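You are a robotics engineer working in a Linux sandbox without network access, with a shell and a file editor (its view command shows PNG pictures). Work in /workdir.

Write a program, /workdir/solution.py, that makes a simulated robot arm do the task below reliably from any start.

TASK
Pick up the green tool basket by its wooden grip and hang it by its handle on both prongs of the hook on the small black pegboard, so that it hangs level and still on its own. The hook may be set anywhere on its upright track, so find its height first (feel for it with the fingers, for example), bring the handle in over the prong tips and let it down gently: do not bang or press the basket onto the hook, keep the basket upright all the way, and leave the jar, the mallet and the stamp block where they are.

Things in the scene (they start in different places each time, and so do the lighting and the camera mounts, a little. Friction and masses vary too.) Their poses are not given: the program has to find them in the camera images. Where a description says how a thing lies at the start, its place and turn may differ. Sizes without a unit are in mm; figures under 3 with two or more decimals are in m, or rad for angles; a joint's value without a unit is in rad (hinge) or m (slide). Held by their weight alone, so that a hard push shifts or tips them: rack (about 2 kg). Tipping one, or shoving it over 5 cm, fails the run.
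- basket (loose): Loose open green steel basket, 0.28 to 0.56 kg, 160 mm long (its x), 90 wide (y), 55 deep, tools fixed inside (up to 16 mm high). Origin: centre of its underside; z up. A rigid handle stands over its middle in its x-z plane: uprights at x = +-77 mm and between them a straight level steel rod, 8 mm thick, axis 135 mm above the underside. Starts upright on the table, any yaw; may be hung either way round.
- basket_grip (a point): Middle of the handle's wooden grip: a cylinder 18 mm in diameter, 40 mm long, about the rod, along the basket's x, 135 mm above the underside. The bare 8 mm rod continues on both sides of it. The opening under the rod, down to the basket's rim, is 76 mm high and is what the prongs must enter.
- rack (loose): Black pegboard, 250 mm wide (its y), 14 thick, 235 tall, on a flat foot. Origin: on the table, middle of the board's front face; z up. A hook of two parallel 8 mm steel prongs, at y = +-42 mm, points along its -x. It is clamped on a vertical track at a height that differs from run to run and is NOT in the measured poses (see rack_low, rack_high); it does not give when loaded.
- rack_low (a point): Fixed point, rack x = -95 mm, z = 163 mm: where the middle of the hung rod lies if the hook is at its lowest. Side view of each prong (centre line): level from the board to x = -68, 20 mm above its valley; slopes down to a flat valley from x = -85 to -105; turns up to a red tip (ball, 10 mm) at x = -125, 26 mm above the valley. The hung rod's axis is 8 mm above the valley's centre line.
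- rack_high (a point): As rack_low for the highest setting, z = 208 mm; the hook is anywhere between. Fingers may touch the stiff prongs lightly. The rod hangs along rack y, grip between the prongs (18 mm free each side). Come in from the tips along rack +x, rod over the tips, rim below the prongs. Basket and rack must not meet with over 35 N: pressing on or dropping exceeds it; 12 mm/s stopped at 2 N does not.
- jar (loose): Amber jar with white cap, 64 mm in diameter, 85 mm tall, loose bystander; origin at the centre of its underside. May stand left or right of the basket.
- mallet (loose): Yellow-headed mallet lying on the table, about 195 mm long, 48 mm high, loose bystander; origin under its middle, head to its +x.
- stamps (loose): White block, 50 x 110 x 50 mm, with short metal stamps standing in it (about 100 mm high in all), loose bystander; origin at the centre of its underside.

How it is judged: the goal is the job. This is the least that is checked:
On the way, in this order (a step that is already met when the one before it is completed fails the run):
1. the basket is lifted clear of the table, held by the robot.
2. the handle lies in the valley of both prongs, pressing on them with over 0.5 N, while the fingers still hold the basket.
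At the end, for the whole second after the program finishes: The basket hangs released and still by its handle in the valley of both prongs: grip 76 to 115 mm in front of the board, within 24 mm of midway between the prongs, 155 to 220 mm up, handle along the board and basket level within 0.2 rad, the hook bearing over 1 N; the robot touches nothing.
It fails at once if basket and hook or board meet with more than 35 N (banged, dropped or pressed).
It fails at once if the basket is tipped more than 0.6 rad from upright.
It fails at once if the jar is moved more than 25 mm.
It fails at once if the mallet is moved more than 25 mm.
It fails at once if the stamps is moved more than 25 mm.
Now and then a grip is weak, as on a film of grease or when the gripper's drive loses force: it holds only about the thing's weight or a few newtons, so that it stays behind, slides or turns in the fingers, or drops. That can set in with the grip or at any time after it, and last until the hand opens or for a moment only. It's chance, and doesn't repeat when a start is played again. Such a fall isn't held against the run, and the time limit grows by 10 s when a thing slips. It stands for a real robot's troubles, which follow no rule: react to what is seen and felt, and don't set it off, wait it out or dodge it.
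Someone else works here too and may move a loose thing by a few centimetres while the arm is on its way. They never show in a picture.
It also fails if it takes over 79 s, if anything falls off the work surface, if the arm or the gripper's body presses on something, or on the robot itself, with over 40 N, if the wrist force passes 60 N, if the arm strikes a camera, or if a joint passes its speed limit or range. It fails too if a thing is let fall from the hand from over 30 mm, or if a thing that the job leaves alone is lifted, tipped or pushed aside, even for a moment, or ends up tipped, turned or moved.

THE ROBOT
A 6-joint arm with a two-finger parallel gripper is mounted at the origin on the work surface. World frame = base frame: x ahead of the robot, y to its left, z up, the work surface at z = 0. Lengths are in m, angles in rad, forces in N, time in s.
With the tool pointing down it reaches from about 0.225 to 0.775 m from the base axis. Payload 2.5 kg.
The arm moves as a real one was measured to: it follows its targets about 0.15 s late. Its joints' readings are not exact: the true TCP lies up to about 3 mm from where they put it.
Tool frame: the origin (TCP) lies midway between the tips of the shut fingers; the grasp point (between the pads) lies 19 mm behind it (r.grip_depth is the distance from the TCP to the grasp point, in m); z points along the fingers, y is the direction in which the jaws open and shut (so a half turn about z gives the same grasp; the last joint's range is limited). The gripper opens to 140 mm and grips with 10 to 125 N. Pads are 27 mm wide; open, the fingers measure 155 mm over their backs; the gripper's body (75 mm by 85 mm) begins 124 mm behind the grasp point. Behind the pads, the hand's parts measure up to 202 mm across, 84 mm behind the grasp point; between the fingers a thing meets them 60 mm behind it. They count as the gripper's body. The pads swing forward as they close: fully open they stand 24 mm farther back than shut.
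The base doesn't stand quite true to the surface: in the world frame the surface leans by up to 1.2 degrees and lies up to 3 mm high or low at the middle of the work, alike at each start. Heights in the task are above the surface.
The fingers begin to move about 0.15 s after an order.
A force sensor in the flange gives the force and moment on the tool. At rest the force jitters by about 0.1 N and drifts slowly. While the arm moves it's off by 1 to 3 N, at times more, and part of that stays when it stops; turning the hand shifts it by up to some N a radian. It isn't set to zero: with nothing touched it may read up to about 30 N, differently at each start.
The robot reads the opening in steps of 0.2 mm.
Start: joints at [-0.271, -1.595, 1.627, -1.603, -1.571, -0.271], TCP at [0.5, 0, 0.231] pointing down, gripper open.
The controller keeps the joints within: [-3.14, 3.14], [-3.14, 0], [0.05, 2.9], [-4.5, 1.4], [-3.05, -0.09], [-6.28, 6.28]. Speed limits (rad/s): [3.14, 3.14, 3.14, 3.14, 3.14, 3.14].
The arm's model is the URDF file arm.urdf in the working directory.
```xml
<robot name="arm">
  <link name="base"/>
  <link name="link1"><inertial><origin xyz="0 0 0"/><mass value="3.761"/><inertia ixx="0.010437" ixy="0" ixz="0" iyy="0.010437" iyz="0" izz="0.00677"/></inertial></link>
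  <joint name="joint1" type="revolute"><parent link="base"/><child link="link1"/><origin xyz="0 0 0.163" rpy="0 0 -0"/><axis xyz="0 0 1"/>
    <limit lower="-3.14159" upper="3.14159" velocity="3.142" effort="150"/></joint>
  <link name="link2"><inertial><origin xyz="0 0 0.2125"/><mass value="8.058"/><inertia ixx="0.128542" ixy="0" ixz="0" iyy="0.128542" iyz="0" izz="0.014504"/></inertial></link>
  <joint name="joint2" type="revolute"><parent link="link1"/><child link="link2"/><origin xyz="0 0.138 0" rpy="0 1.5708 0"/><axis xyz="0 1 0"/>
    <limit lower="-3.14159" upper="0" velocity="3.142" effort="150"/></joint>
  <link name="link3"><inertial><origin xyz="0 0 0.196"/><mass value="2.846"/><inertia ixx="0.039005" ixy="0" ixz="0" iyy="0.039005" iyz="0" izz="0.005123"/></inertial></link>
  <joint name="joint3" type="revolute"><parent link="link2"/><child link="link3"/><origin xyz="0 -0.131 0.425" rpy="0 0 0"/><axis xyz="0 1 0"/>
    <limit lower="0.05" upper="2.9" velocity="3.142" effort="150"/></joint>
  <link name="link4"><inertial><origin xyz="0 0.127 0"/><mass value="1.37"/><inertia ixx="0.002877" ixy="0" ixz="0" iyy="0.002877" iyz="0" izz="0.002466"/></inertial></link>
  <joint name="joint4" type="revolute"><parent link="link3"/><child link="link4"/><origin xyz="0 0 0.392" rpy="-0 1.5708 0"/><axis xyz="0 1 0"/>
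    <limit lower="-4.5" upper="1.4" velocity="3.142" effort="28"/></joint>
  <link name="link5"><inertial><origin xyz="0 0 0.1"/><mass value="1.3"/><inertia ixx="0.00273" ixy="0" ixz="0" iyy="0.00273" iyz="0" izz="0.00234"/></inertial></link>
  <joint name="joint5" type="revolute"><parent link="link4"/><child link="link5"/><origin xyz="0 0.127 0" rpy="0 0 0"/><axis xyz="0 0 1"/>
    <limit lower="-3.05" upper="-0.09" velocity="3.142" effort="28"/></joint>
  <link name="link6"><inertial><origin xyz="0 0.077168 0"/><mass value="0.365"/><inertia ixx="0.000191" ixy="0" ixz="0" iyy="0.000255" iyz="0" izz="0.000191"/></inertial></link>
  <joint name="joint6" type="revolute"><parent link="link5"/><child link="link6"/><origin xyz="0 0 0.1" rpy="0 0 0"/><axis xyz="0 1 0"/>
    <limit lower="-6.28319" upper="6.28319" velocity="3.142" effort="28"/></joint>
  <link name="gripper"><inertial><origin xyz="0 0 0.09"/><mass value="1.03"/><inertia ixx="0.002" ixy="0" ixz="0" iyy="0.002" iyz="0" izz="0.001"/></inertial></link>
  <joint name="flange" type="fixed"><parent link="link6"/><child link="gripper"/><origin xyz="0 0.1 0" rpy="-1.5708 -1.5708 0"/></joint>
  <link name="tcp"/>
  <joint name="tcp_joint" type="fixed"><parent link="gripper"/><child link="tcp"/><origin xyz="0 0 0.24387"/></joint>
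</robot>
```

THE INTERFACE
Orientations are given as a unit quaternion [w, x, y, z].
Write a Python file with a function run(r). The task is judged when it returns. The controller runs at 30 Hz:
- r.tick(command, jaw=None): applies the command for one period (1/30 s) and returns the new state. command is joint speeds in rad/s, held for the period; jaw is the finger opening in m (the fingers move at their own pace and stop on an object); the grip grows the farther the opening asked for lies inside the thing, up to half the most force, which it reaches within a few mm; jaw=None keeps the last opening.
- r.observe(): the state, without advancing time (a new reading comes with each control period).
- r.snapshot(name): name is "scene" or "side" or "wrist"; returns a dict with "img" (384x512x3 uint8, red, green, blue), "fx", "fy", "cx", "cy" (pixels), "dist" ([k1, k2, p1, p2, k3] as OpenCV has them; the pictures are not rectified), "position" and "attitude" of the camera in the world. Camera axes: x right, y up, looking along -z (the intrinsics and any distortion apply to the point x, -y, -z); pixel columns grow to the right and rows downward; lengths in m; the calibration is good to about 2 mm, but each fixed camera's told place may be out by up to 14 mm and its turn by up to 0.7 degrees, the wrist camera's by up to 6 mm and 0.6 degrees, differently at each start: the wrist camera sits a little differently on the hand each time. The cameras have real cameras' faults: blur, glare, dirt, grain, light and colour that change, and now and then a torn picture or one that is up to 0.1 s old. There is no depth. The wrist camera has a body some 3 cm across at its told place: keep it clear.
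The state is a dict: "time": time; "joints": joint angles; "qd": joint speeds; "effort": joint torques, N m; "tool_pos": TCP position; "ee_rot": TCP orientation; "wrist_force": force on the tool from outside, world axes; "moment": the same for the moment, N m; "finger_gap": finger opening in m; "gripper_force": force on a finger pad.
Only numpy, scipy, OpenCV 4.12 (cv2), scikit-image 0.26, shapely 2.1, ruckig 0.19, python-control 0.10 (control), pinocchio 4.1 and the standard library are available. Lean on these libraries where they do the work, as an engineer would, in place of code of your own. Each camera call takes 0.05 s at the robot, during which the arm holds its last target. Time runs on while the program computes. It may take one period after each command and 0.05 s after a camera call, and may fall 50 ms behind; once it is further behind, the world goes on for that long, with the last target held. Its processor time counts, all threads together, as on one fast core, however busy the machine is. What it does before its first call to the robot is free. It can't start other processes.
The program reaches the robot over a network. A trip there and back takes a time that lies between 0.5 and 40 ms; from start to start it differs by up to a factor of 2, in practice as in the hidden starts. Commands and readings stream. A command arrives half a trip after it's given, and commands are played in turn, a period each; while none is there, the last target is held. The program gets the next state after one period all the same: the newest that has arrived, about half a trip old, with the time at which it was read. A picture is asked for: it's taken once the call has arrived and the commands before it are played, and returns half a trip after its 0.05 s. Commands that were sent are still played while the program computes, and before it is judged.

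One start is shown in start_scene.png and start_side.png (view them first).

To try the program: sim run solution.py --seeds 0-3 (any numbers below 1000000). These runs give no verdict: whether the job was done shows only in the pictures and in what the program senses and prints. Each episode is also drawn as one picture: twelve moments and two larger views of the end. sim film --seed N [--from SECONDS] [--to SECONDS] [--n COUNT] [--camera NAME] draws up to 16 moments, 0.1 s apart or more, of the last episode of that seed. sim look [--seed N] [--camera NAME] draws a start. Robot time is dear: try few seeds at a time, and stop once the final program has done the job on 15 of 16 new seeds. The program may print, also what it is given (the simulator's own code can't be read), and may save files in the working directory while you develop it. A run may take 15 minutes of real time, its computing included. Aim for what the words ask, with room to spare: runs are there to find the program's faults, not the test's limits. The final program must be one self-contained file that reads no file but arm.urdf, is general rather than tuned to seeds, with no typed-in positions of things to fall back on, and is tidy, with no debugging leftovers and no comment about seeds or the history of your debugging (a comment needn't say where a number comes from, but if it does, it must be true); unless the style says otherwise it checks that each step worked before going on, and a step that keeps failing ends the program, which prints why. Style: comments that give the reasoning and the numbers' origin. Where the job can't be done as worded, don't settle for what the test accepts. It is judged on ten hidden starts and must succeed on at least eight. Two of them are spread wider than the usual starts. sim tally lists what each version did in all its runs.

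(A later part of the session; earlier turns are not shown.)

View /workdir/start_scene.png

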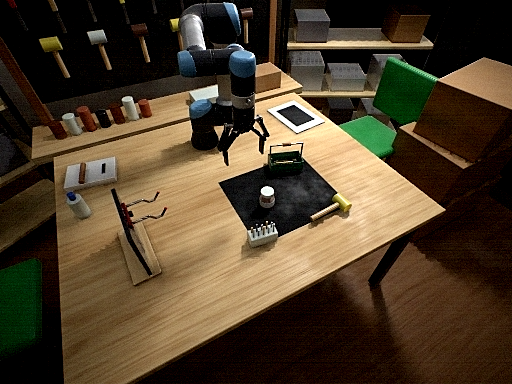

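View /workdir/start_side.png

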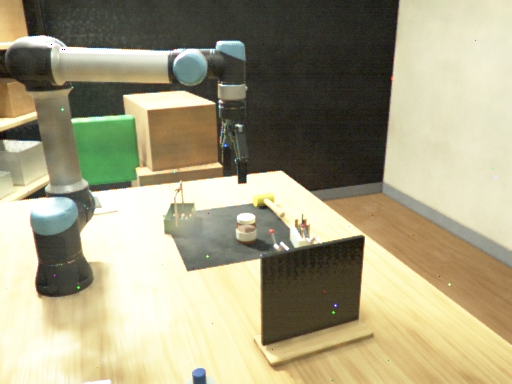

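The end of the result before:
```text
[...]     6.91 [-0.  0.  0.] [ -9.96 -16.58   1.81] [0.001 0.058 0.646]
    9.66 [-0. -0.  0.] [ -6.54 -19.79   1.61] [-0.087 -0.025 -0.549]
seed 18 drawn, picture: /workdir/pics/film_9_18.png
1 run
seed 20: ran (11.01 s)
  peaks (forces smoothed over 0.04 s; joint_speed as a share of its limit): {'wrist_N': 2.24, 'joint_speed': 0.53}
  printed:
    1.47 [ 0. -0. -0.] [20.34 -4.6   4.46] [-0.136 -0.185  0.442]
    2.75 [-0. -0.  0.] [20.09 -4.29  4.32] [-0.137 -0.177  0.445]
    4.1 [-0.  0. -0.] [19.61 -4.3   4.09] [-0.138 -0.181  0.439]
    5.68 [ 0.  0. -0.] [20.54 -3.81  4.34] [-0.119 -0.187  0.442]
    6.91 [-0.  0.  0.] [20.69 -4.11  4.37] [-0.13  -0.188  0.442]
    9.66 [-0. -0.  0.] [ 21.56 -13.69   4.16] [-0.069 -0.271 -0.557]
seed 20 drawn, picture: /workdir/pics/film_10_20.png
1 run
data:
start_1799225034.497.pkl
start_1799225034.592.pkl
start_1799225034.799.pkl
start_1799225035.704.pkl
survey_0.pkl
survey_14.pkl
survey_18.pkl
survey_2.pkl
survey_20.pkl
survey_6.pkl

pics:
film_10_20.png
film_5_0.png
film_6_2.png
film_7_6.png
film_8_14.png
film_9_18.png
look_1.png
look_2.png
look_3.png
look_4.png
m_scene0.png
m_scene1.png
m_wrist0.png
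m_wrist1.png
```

```bash
cd /workdir; python3 -c "
import cv2,numpy as np,pickle
for k,ss in enumerate([(0,2),(6,14),(18,20)]):
  rows=[]
  for s in ss:
    v=pickle.load(open(f'data/survey_{s}.pkl','rb'))['views']
    im=[x['img'][...,::-1] for x in v]; rows+= [np.hstack(im[:3]),np.hstack(im[3:])]
  cv2.imwrite(f'pics/sv{k}.png',np.vstack(rows))
"
```

View /workdir/pics/sv0.png

View /workdir/pics/sv1.png

View /workdir/pics/sv2.png

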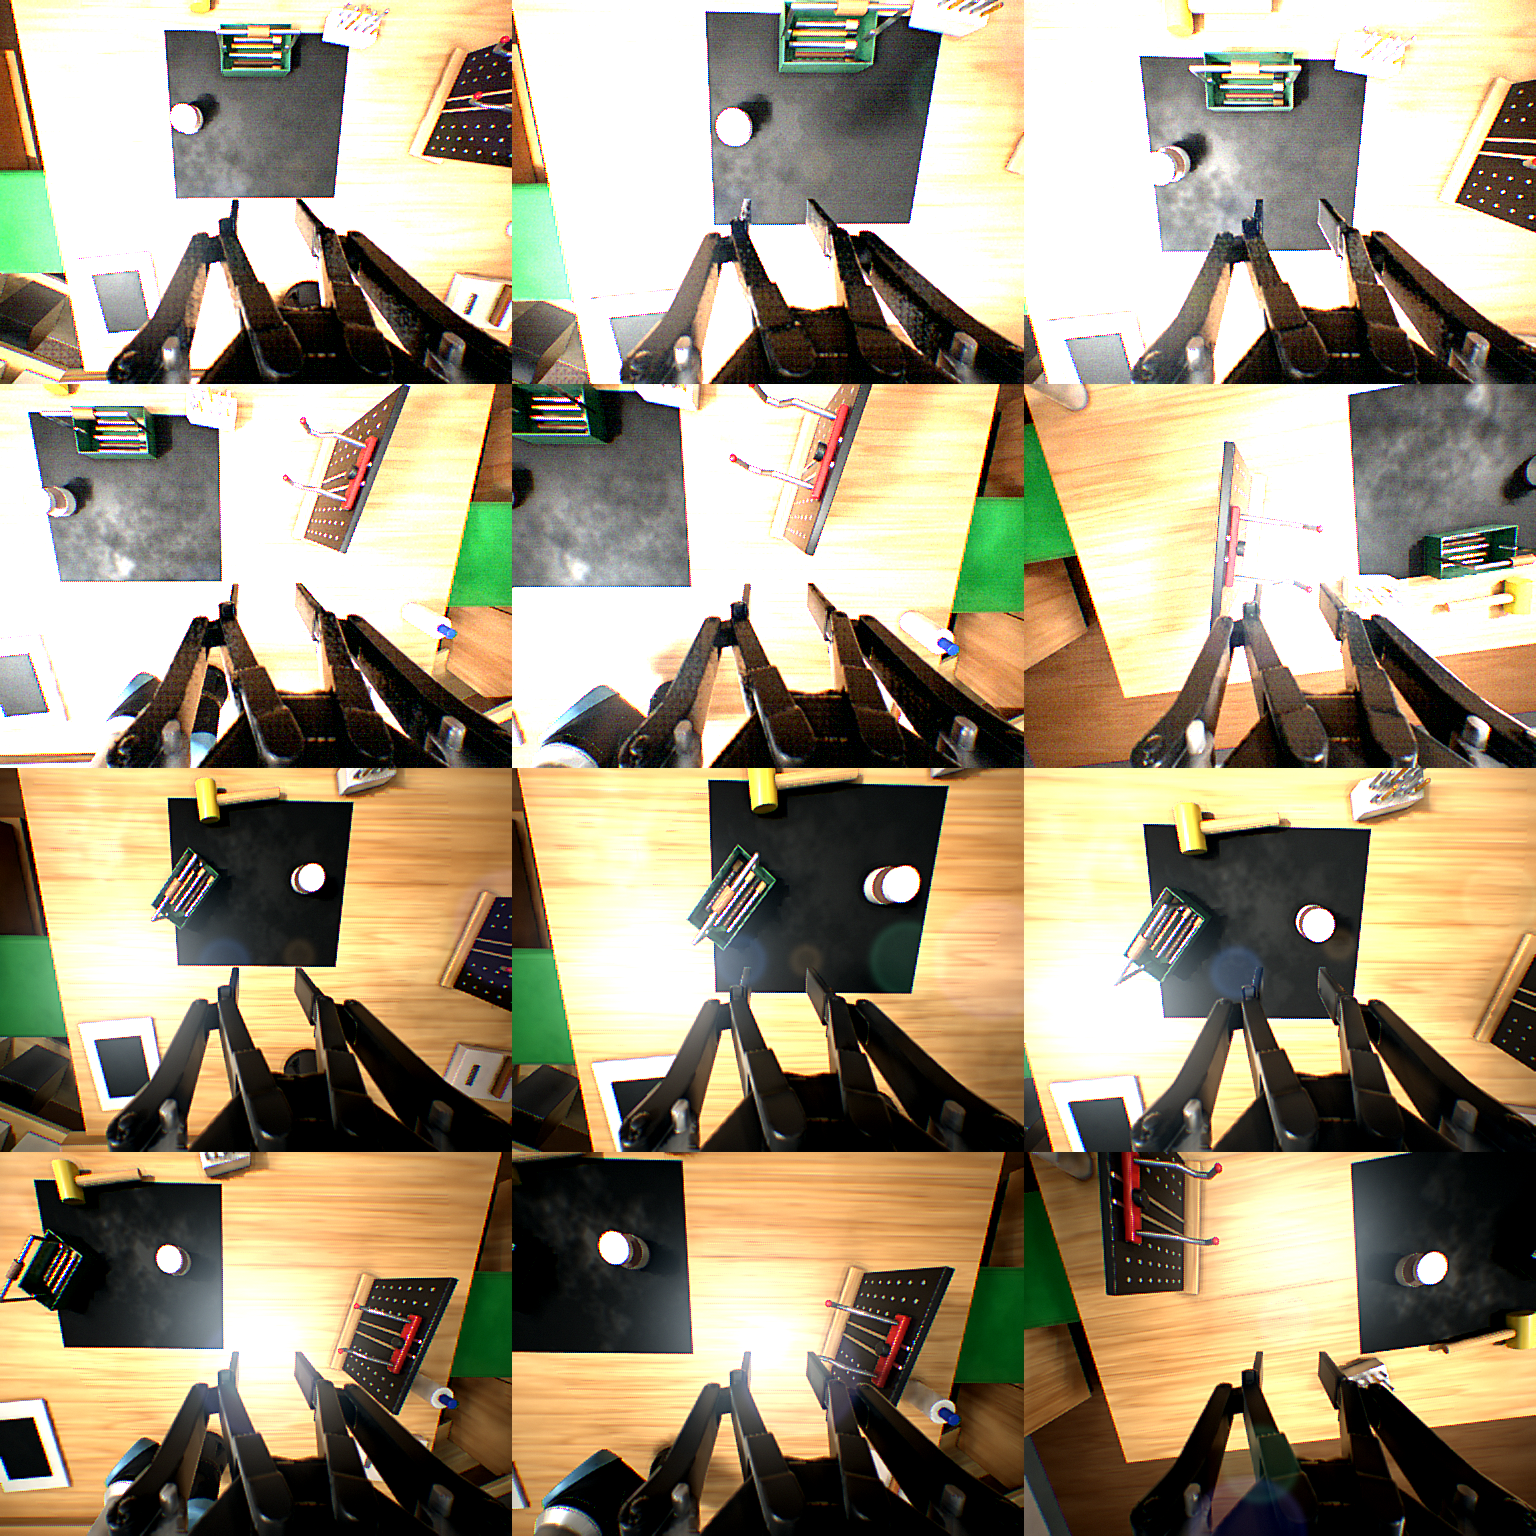

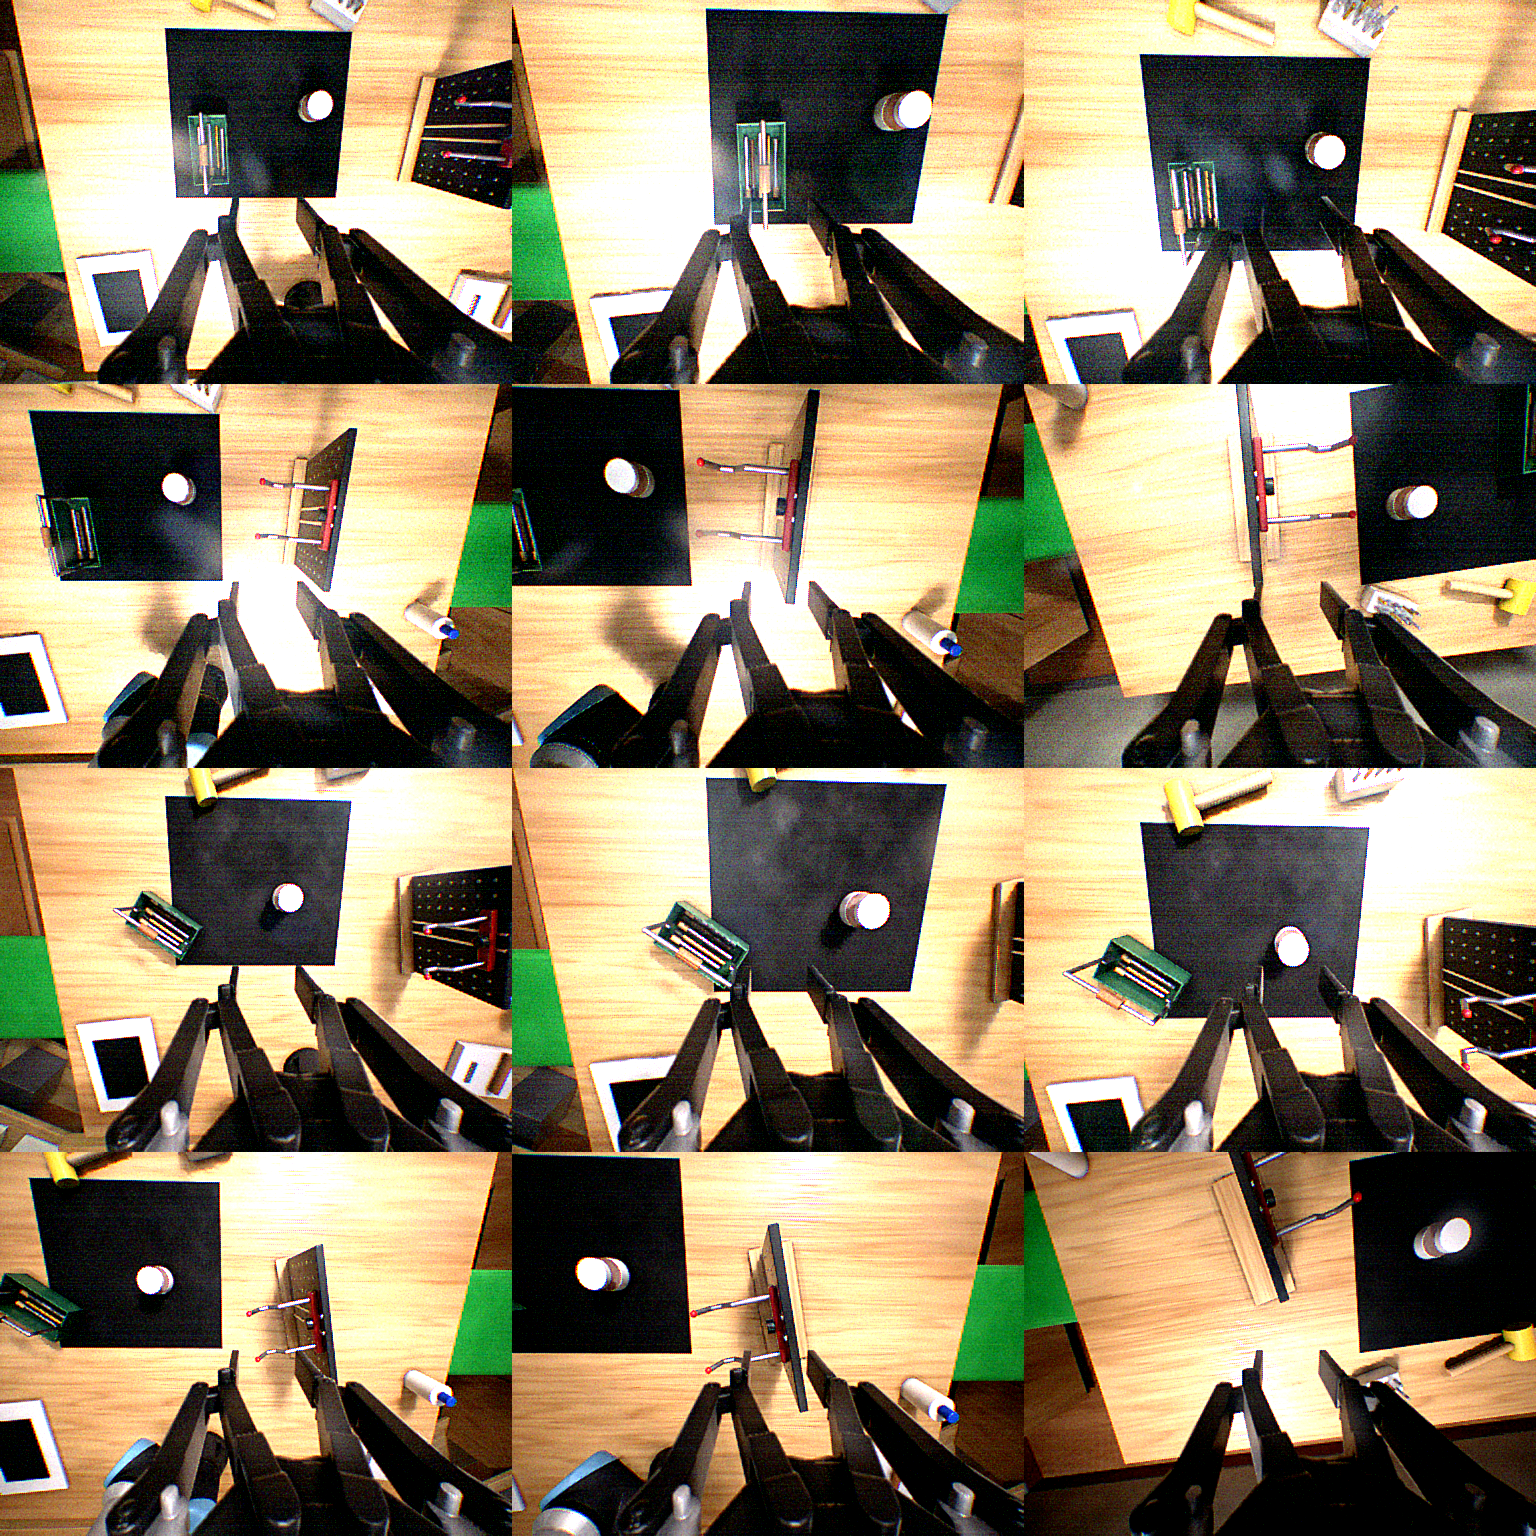

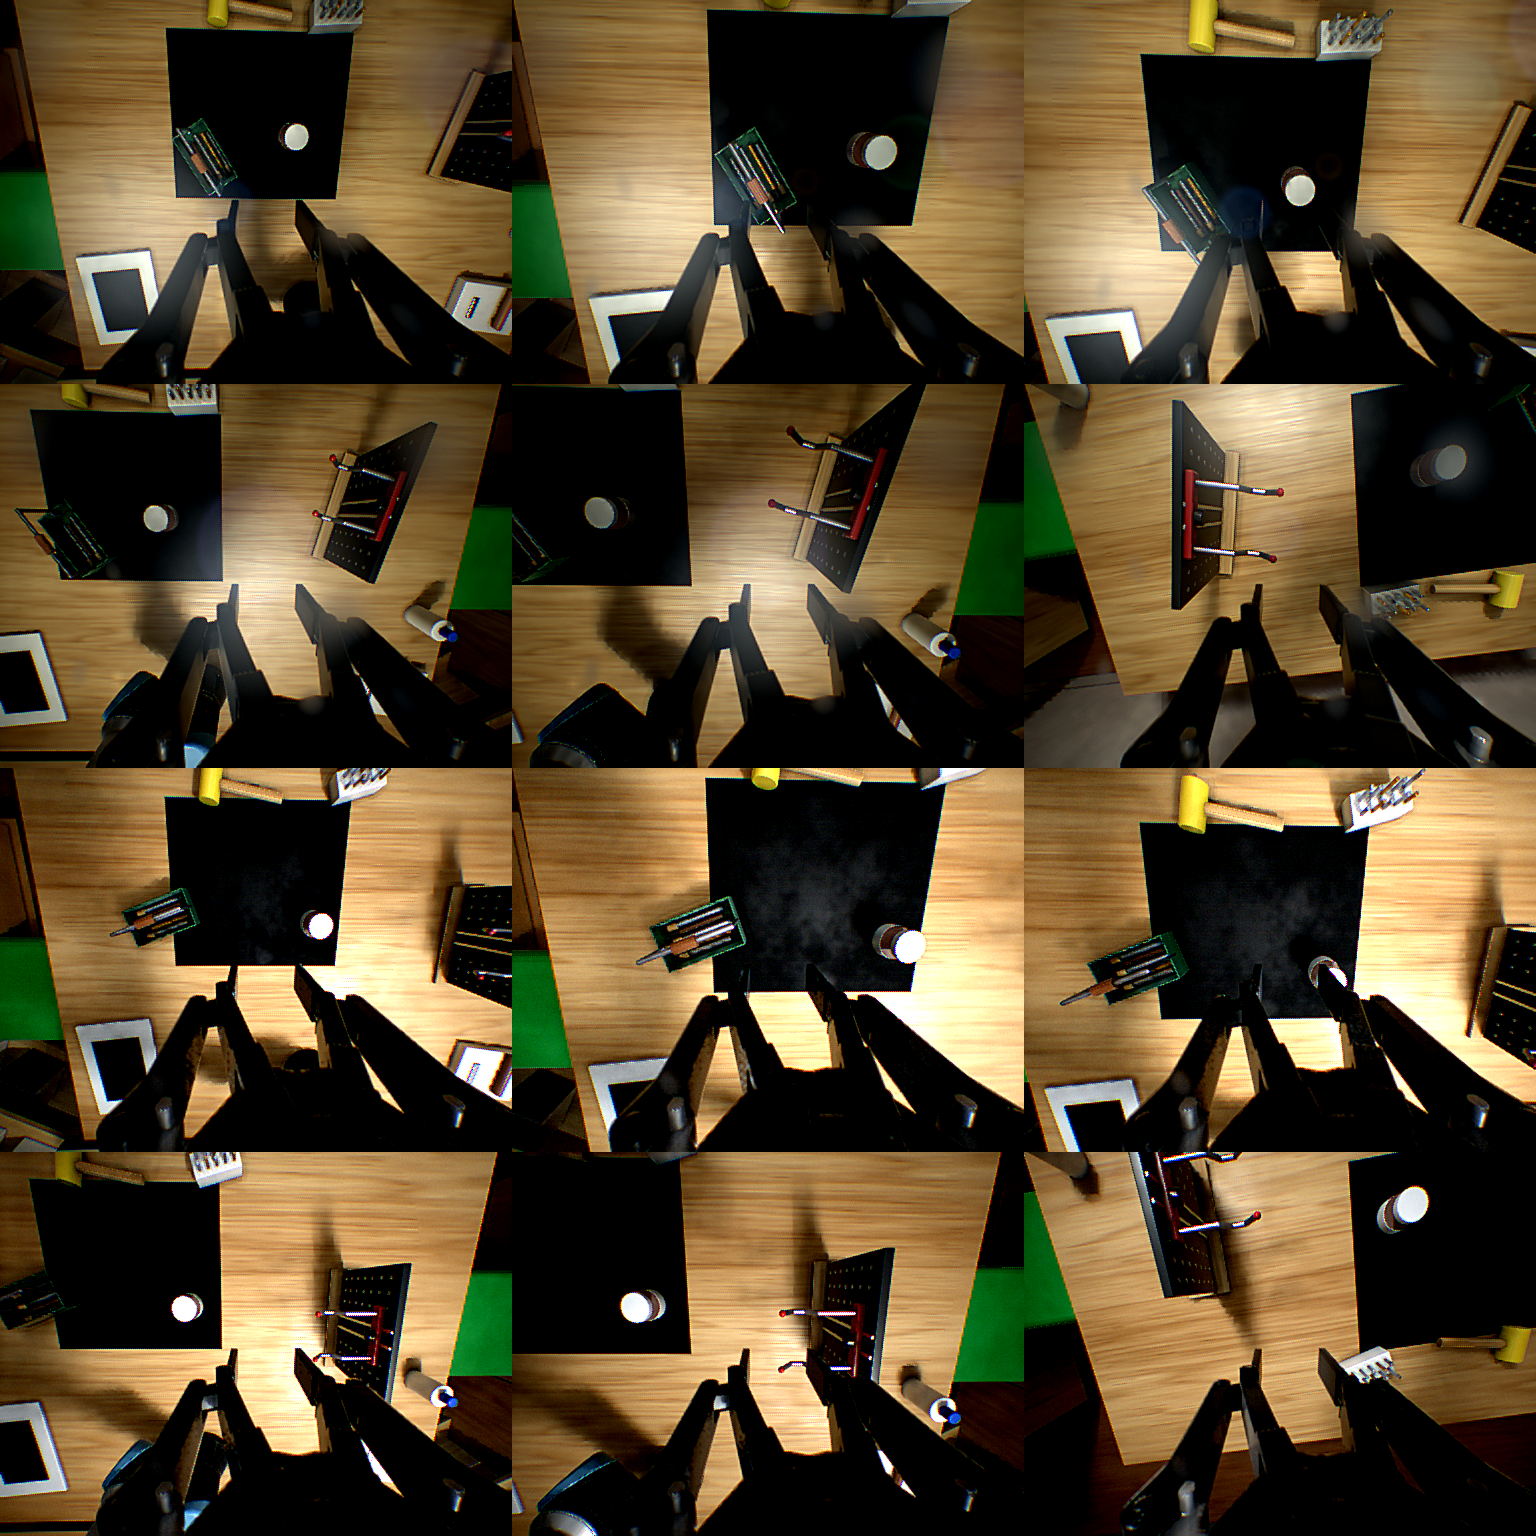

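```bash
cd /workdir; python3 -c "
import cv2,numpy as np,pickle
L=lambda s,i:pickle.load(open(f'data/survey_{s}.pkl','rb'))['views'][i]['img'][...,::-1]
def c(s,i,x,y,w=128): return cv2.resize(L(s,i)[max(0,y-w//2):max(0,y-w//2)+w,x-w//2:x+w//2],(512,512),interpolation=cv2.INTER_CUBIC)
a=[c(0,2,225,80),c(2,1,220,130),c(6,1,250,170),c(14,1,185,175),c(18,1,245,175),c(20,1,180,165),c(18,5,210,125,220),c(0,4,300,85,200),c(2,5,150,75,150)]
cv2.imwrite('pics/z.png',np.vstack([np.hstack(a[i:i+3]) for i in (0,3,6)]))
d=pickle.load(open('data/survey_2.pkl','rb'))
for s,q in d['log'][40:125]: print(round(s['time'],3),np.round(s['tool_pos'],4),np.round(s['wrist_force'],2),np.round(s['moment'],3),round(abs(s['joints']-q).max(),4))
"
```

View /workdir/pics/z.png

```text
1.467 [0.43 0.18 0.38] [ -0.1   -6.97 -26.2 ] [ 0.46  -0.043  0.012] 0.0001
1.55 [0.43 0.18 0.38] [ -0.2   -6.85 -26.16] [ 0.468 -0.035 -0.005] 0.0001
1.583 [0.43 0.18 0.38] [ -0.61  -7.2  -26.37] [ 0.46  -0.041  0.002] 0.0011
1.617 [0.43 0.18 0.38] [ -0.17  -7.13 -26.57] [ 0.452 -0.026  0.007] 0.0035
1.65 [0.4301 0.1802 0.3798] [ -0.43  -7.38 -26.01] [ 0.434 -0.032  0.001] 0.008
1.683 [0.4301 0.1805 0.3794] [ -0.98  -7.7  -26.15] [ 0.41  -0.03  -0.009] 0.0149
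1.717 [0.4303 0.1811 0.3785] [ -0.86  -7.68 -26.18] [ 0.383 -0.025 -0.003] 0.0242
1.75 [0.4306 0.1823 0.3771] [ -0.88  -8.57 -25.58] [ 0.352 -0.009 -0.007] 0.0351
1.783 [0.4311 0.1842 0.3747] [ -0.87  -7.57 -25.52] [ 0.32  -0.014 -0.006] 0.0472
1.817 [0.4317 0.1868 0.3714] [ -0.35  -7.32 -25.63] [ 0.31   0.007 -0.004] 0.0598
1.85 [0.4325 0.1903 0.3668] [ -0.74  -8.02 -25.23] [ 0.304  0.005 -0.017] 0.0719
1.883 [0.4336 0.1948 0.3611] [ -0.73  -8.25 -23.62] [ 0.303 -0.016  0.   ] 0.0828
1.917 [0.4347 0.2    0.3543] [ -2.11  -8.63 -23.3 ] [ 0.321 -0.008 -0.008] 0.0916
1.95 [0.4361 0.206  0.3464] [ -2.73  -7.76 -25.1 ] [ 0.344 -0.011 -0.001] 0.0981
1.983 [0.4375 0.2127 0.3378] [ -2.09  -6.86 -25.75] [ 0.376 -0.017  0.004] 0.1019
2.017 [0.439  0.2198 0.3285] [ -2.37  -6.25 -25.74] [ 0.397 -0.023  0.002] 0.1029
2.05 [0.4406 0.2272 0.3188] [ -0.2   -8.12 -25.62] [ 0.449 -0.065 -0.005] 0.101
2.083 [0.442  0.2347 0.3091] [ -0.13  -6.85 -26.48] [ 0.479 -0.062 -0.016] 0.0962
2.117 [0.4434 0.242  0.2995] [ -0.49  -5.89 -27.51] [ 0.52  -0.06   0.006] 0.0886
2.15 [0.4447 0.2489 0.2903] [ -0.92  -6.99 -27.53] [ 0.553 -0.08   0.002] 0.079
2.183 [0.4458 0.2553 0.2819] [  0.31  -3.73 -27.34] [ 0.573 -0.067 -0.003] 0.068
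2.217 [0.4468 0.261  0.2745] [ -0.51  -5.25 -28.15] [ 0.61  -0.07  -0.003] 0.0562
2.25 [0.4475 0.2659 0.2681] [ -1.68  -6.72 -27.29] [ 0.607 -0.078 -0.01 ] 0.0443
2.283 [0.4482 0.2699 0.2628] [  0.82  -6.47 -27.62] [ 0.619 -0.065  0.004] 0.0332
2.317 [0.4486 0.273  0.2587] [ -0.37  -6.18 -27.53] [ 0.6   -0.068  0.001] 0.0237
2.35 [0.449  0.2753 0.2557] [ -0.41  -5.65 -27.2 ] [ 0.596 -0.055 -0.004] 0.0162
2.383 [0.4493 0.2769 0.2537] [ -1.34  -6.64 -27.07] [ 0.55  -0.054  0.004] 0.0108
2.417 [0.4495 0.278  0.2524] [ -1.26  -6.33 -26.53] [ 0.531 -0.062  0.004] 0.0071
2.45 [0.4496 0.2787 0.2515] [ -0.75  -6.8  -26.81] [ 0.515 -0.046  0.001] 0.0047
2.483 [0.4497 0.2792 0.2509] [ -0.86  -6.87 -26.84] [ 0.508 -0.046 -0.001] 0.003
2.517 [0.4498 0.2795 0.2505] [ -0.87  -7.08 -26.87] [ 0.499 -0.036 -0.   ] 0.002
2.55 [0.4499 0.2797 0.2503] [ -0.81  -7.02 -26.72] [ 0.477 -0.04   0.009] 0.0013
2.583 [0.4499 0.2798 0.2502] [ -1.    -7.04 -26.54] [ 0.472 -0.04  -0.009] 0.0008
2.617 [0.45   0.2799 0.2501] [ -0.71  -6.89 -26.47] [ 0.464 -0.046 -0.004] 0.0005
2.65 [0.45   0.2799 0.2501] [ -0.57  -6.95 -26.49] [ 0.462 -0.047  0.002] 0.0003
2.683 [0.45   0.28   0.2501] [ -1.08  -6.81 -26.31] [ 0.459 -0.047  0.007] 0.0002
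2.717 [0.45 0.28 0.25] [ -0.8   -7.28 -26.43] [ 0.468 -0.037 -0.011] 0.0001
2.75 [0.45 0.28 0.25] [ -0.43  -6.94 -26.29] [ 0.457 -0.044 -0.008] 0.0001
2.842 [0.45 0.28 0.25] [ -0.49  -7.29 -26.42] [ 0.451 -0.045 -0.001] 0.0001
2.875 [0.45 0.28 0.25] [ -0.66  -7.17 -26.35] [ 0.468 -0.05  -0.001] 0.0008
2.908 [0.45   0.2799 0.25  ] [ -0.84  -6.98 -26.47] [ 0.474 -0.028 -0.004] 0.0026
2.942 [0.4501 0.2798 0.25  ] [ -0.99  -6.8  -26.66] [ 0.504 -0.029  0.005] 0.0062
2.975 [0.4503 0.2794 0.25  ] [ -0.78  -6.63 -26.07] [ 0.541 -0.001  0.006] 0.0117
3.008 [0.4506 0.2785 0.2501] [ -1.28  -6.52 -26.44] [ 0.575  0.005 -0.005] 0.019
3.042 [0.4513 0.277  0.2502] [ -0.98  -6.02 -25.87] [ 0.601  0.019 -0.007] 0.0278
3.075 [0.4523 0.2746 0.2503] [ -1.42  -5.57 -26.52] [ 0.634  0.03  -0.008] 0.0375
3.108 [0.4539 0.2712 0.2506] [ -1.19  -4.86 -26.26] [0.656 0.053 0.001] 0.0478
3.142 [0.4559 0.2666 0.2509] [ -1.5   -5.87 -26.28] [ 0.673  0.065 -0.001] 0.0584
3.175 [0.4585 0.2609 0.2512] [ -1.26  -5.73 -26.27] [0.663 0.061 0.008] 0.0686
3.208 [0.4616 0.2539 0.2517] [ -1.8   -6.18 -26.7 ] [ 0.669  0.059 -0.014] 0.0776
3.242 [0.4653 0.2458 0.2522] [ -1.06  -6.59 -27.01] [ 0.658  0.039 -0.008] 0.0849
3.275 [0.4694 0.2367 0.2528] [ -1.41  -5.35 -27.98] [ 0.614  0.033 -0.008] 0.0902
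3.308 [0.4739 0.2267 0.2534] [ -0.45  -7.48 -25.99] [ 0.567  0.011 -0.006] 0.0933
3.342 [0.4787 0.2161 0.2541] [  0.67  -6.69 -24.93] [ 0.538 -0.018  0.001] 0.094
3.375 [0.4836 0.2051 0.2548] [ -1.66  -7.   -24.83] [ 0.488 -0.041  0.   ] 0.0923
3.408 [0.4885 0.194  0.2555] [ -1.37  -6.08 -25.49] [ 0.434 -0.072 -0.002] 0.0882
3.442 [0.4933 0.183  0.2561] [ -1.02  -6.31 -25.15] [ 0.394 -0.086 -0.005] 0.0819
3.475 [0.4979 0.1725 0.2568] [ -1.62  -7.14 -26.56] [ 0.331 -0.1    0.013] 0.074
3.508 [0.5021 0.1627 0.2574] [  0.66  -6.88 -25.26] [ 0.314 -0.115 -0.002] 0.0651
3.542 [0.5059 0.1538 0.2579] [  1.64  -6.94 -26.06] [ 0.278 -0.126 -0.005] 0.0556
3.575 [0.5093 0.146  0.2584] [  0.59  -7.46 -25.51] [ 0.259 -0.119  0.001] 0.0457
3.608 [0.5121 0.1393 0.2588] [ -0.73  -8.39 -26.05] [ 0.245 -0.13  -0.001] 0.036
3.642 [0.5144 0.1338 0.2591] [ -0.5   -8.91 -25.36] [ 0.246 -0.141 -0.014] 0.027
3.675 [0.5161 0.1295 0.2593] [ -0.76  -9.17 -25.79] [ 0.271 -0.13  -0.001] 0.0193
3.708 [0.5174 0.1263 0.2595] [ -0.56  -7.8  -26.02] [ 0.292 -0.107 -0.002] 0.0132
3.742 [0.5183 0.1241 0.2597] [ -0.4   -7.85 -26.32] [ 0.319 -0.093 -0.009] 0.0088
3.775 [0.519  0.1226 0.2598] [ -1.16  -6.61 -25.93] [ 0.356 -0.089 -0.005] 0.0058
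3.808 [0.5194 0.1216 0.2598] [ -0.89  -6.27 -25.98] [ 0.388 -0.062 -0.006] 0.0038
3.842 [0.5196 0.121  0.2599] [ -1.13  -6.33 -25.76] [ 0.412 -0.053 -0.006] 0.0025
3.875 [0.5197 0.1206 0.2599] [ -0.88  -6.37 -25.97] [ 0.421 -0.057 -0.006] 0.0016
3.908 [0.5198 0.1204 0.2599] [ -0.68  -6.55 -26.09] [ 0.432 -0.043 -0.007] 0.001
3.942 [0.5199 0.1202 0.26  ] [ -0.2   -6.07 -25.92] [ 0.44  -0.049 -0.006] 0.0007
3.975 [0.5199 0.1201 0.26  ] [ -0.83  -6.45 -25.96] [ 0.435 -0.037 -0.014] 0.0004
4.008 [0.52   0.1201 0.26  ] [ -0.2   -6.48 -26.13] [ 0.449 -0.051  0.008] 0.0003
4.042 [0.52   0.1201 0.26  ] [ -0.78  -6.59 -26.11] [ 0.442 -0.037 -0.003] 0.0002
4.075 [0.52 0.12 0.26] [ -0.54  -6.69 -26.24] [ 0.45  -0.041  0.009] 0.0001
4.108 [0.52 0.12 0.26] [ -0.67  -6.11 -26.03] [ 0.446 -0.045  0.   ] 0.0001
4.192 [0.52 0.12 0.26] [ -0.69  -6.42 -26.06] [ 0.458 -0.039  0.007] 0.0001
4.225 [0.52 0.12 0.26] [ -0.35  -6.41 -26.2 ] [ 0.452 -0.036  0.003] 0.0008
4.258 [0.52 0.12 0.26] [ -0.45  -6.75 -26.08] [ 0.472 -0.037  0.006] 0.0025
4.292 [0.5199 0.1198 0.2601] [ -0.32  -5.96 -26.6 ] [ 0.491 -0.055 -0.005] 0.0058
4.325 [0.5197 0.1194 0.2602] [  0.05  -6.18 -26.78] [ 0.543 -0.057 -0.007] 0.0109
4.358 [0.5194 0.1185 0.2606] [ -0.55  -5.91 -26.79] [ 0.557 -0.073  0.007] 0.0178
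4.392 [0.5189 0.117  0.2613] [ -0.73  -5.75 -26.86] [ 0.615 -0.087 -0.004] 0.026
4.425 [0.5181 0.1146 0.2623] [ -1.21  -5.32 -27.03] [ 0.64  -0.107 -0.001] 0.0354
```

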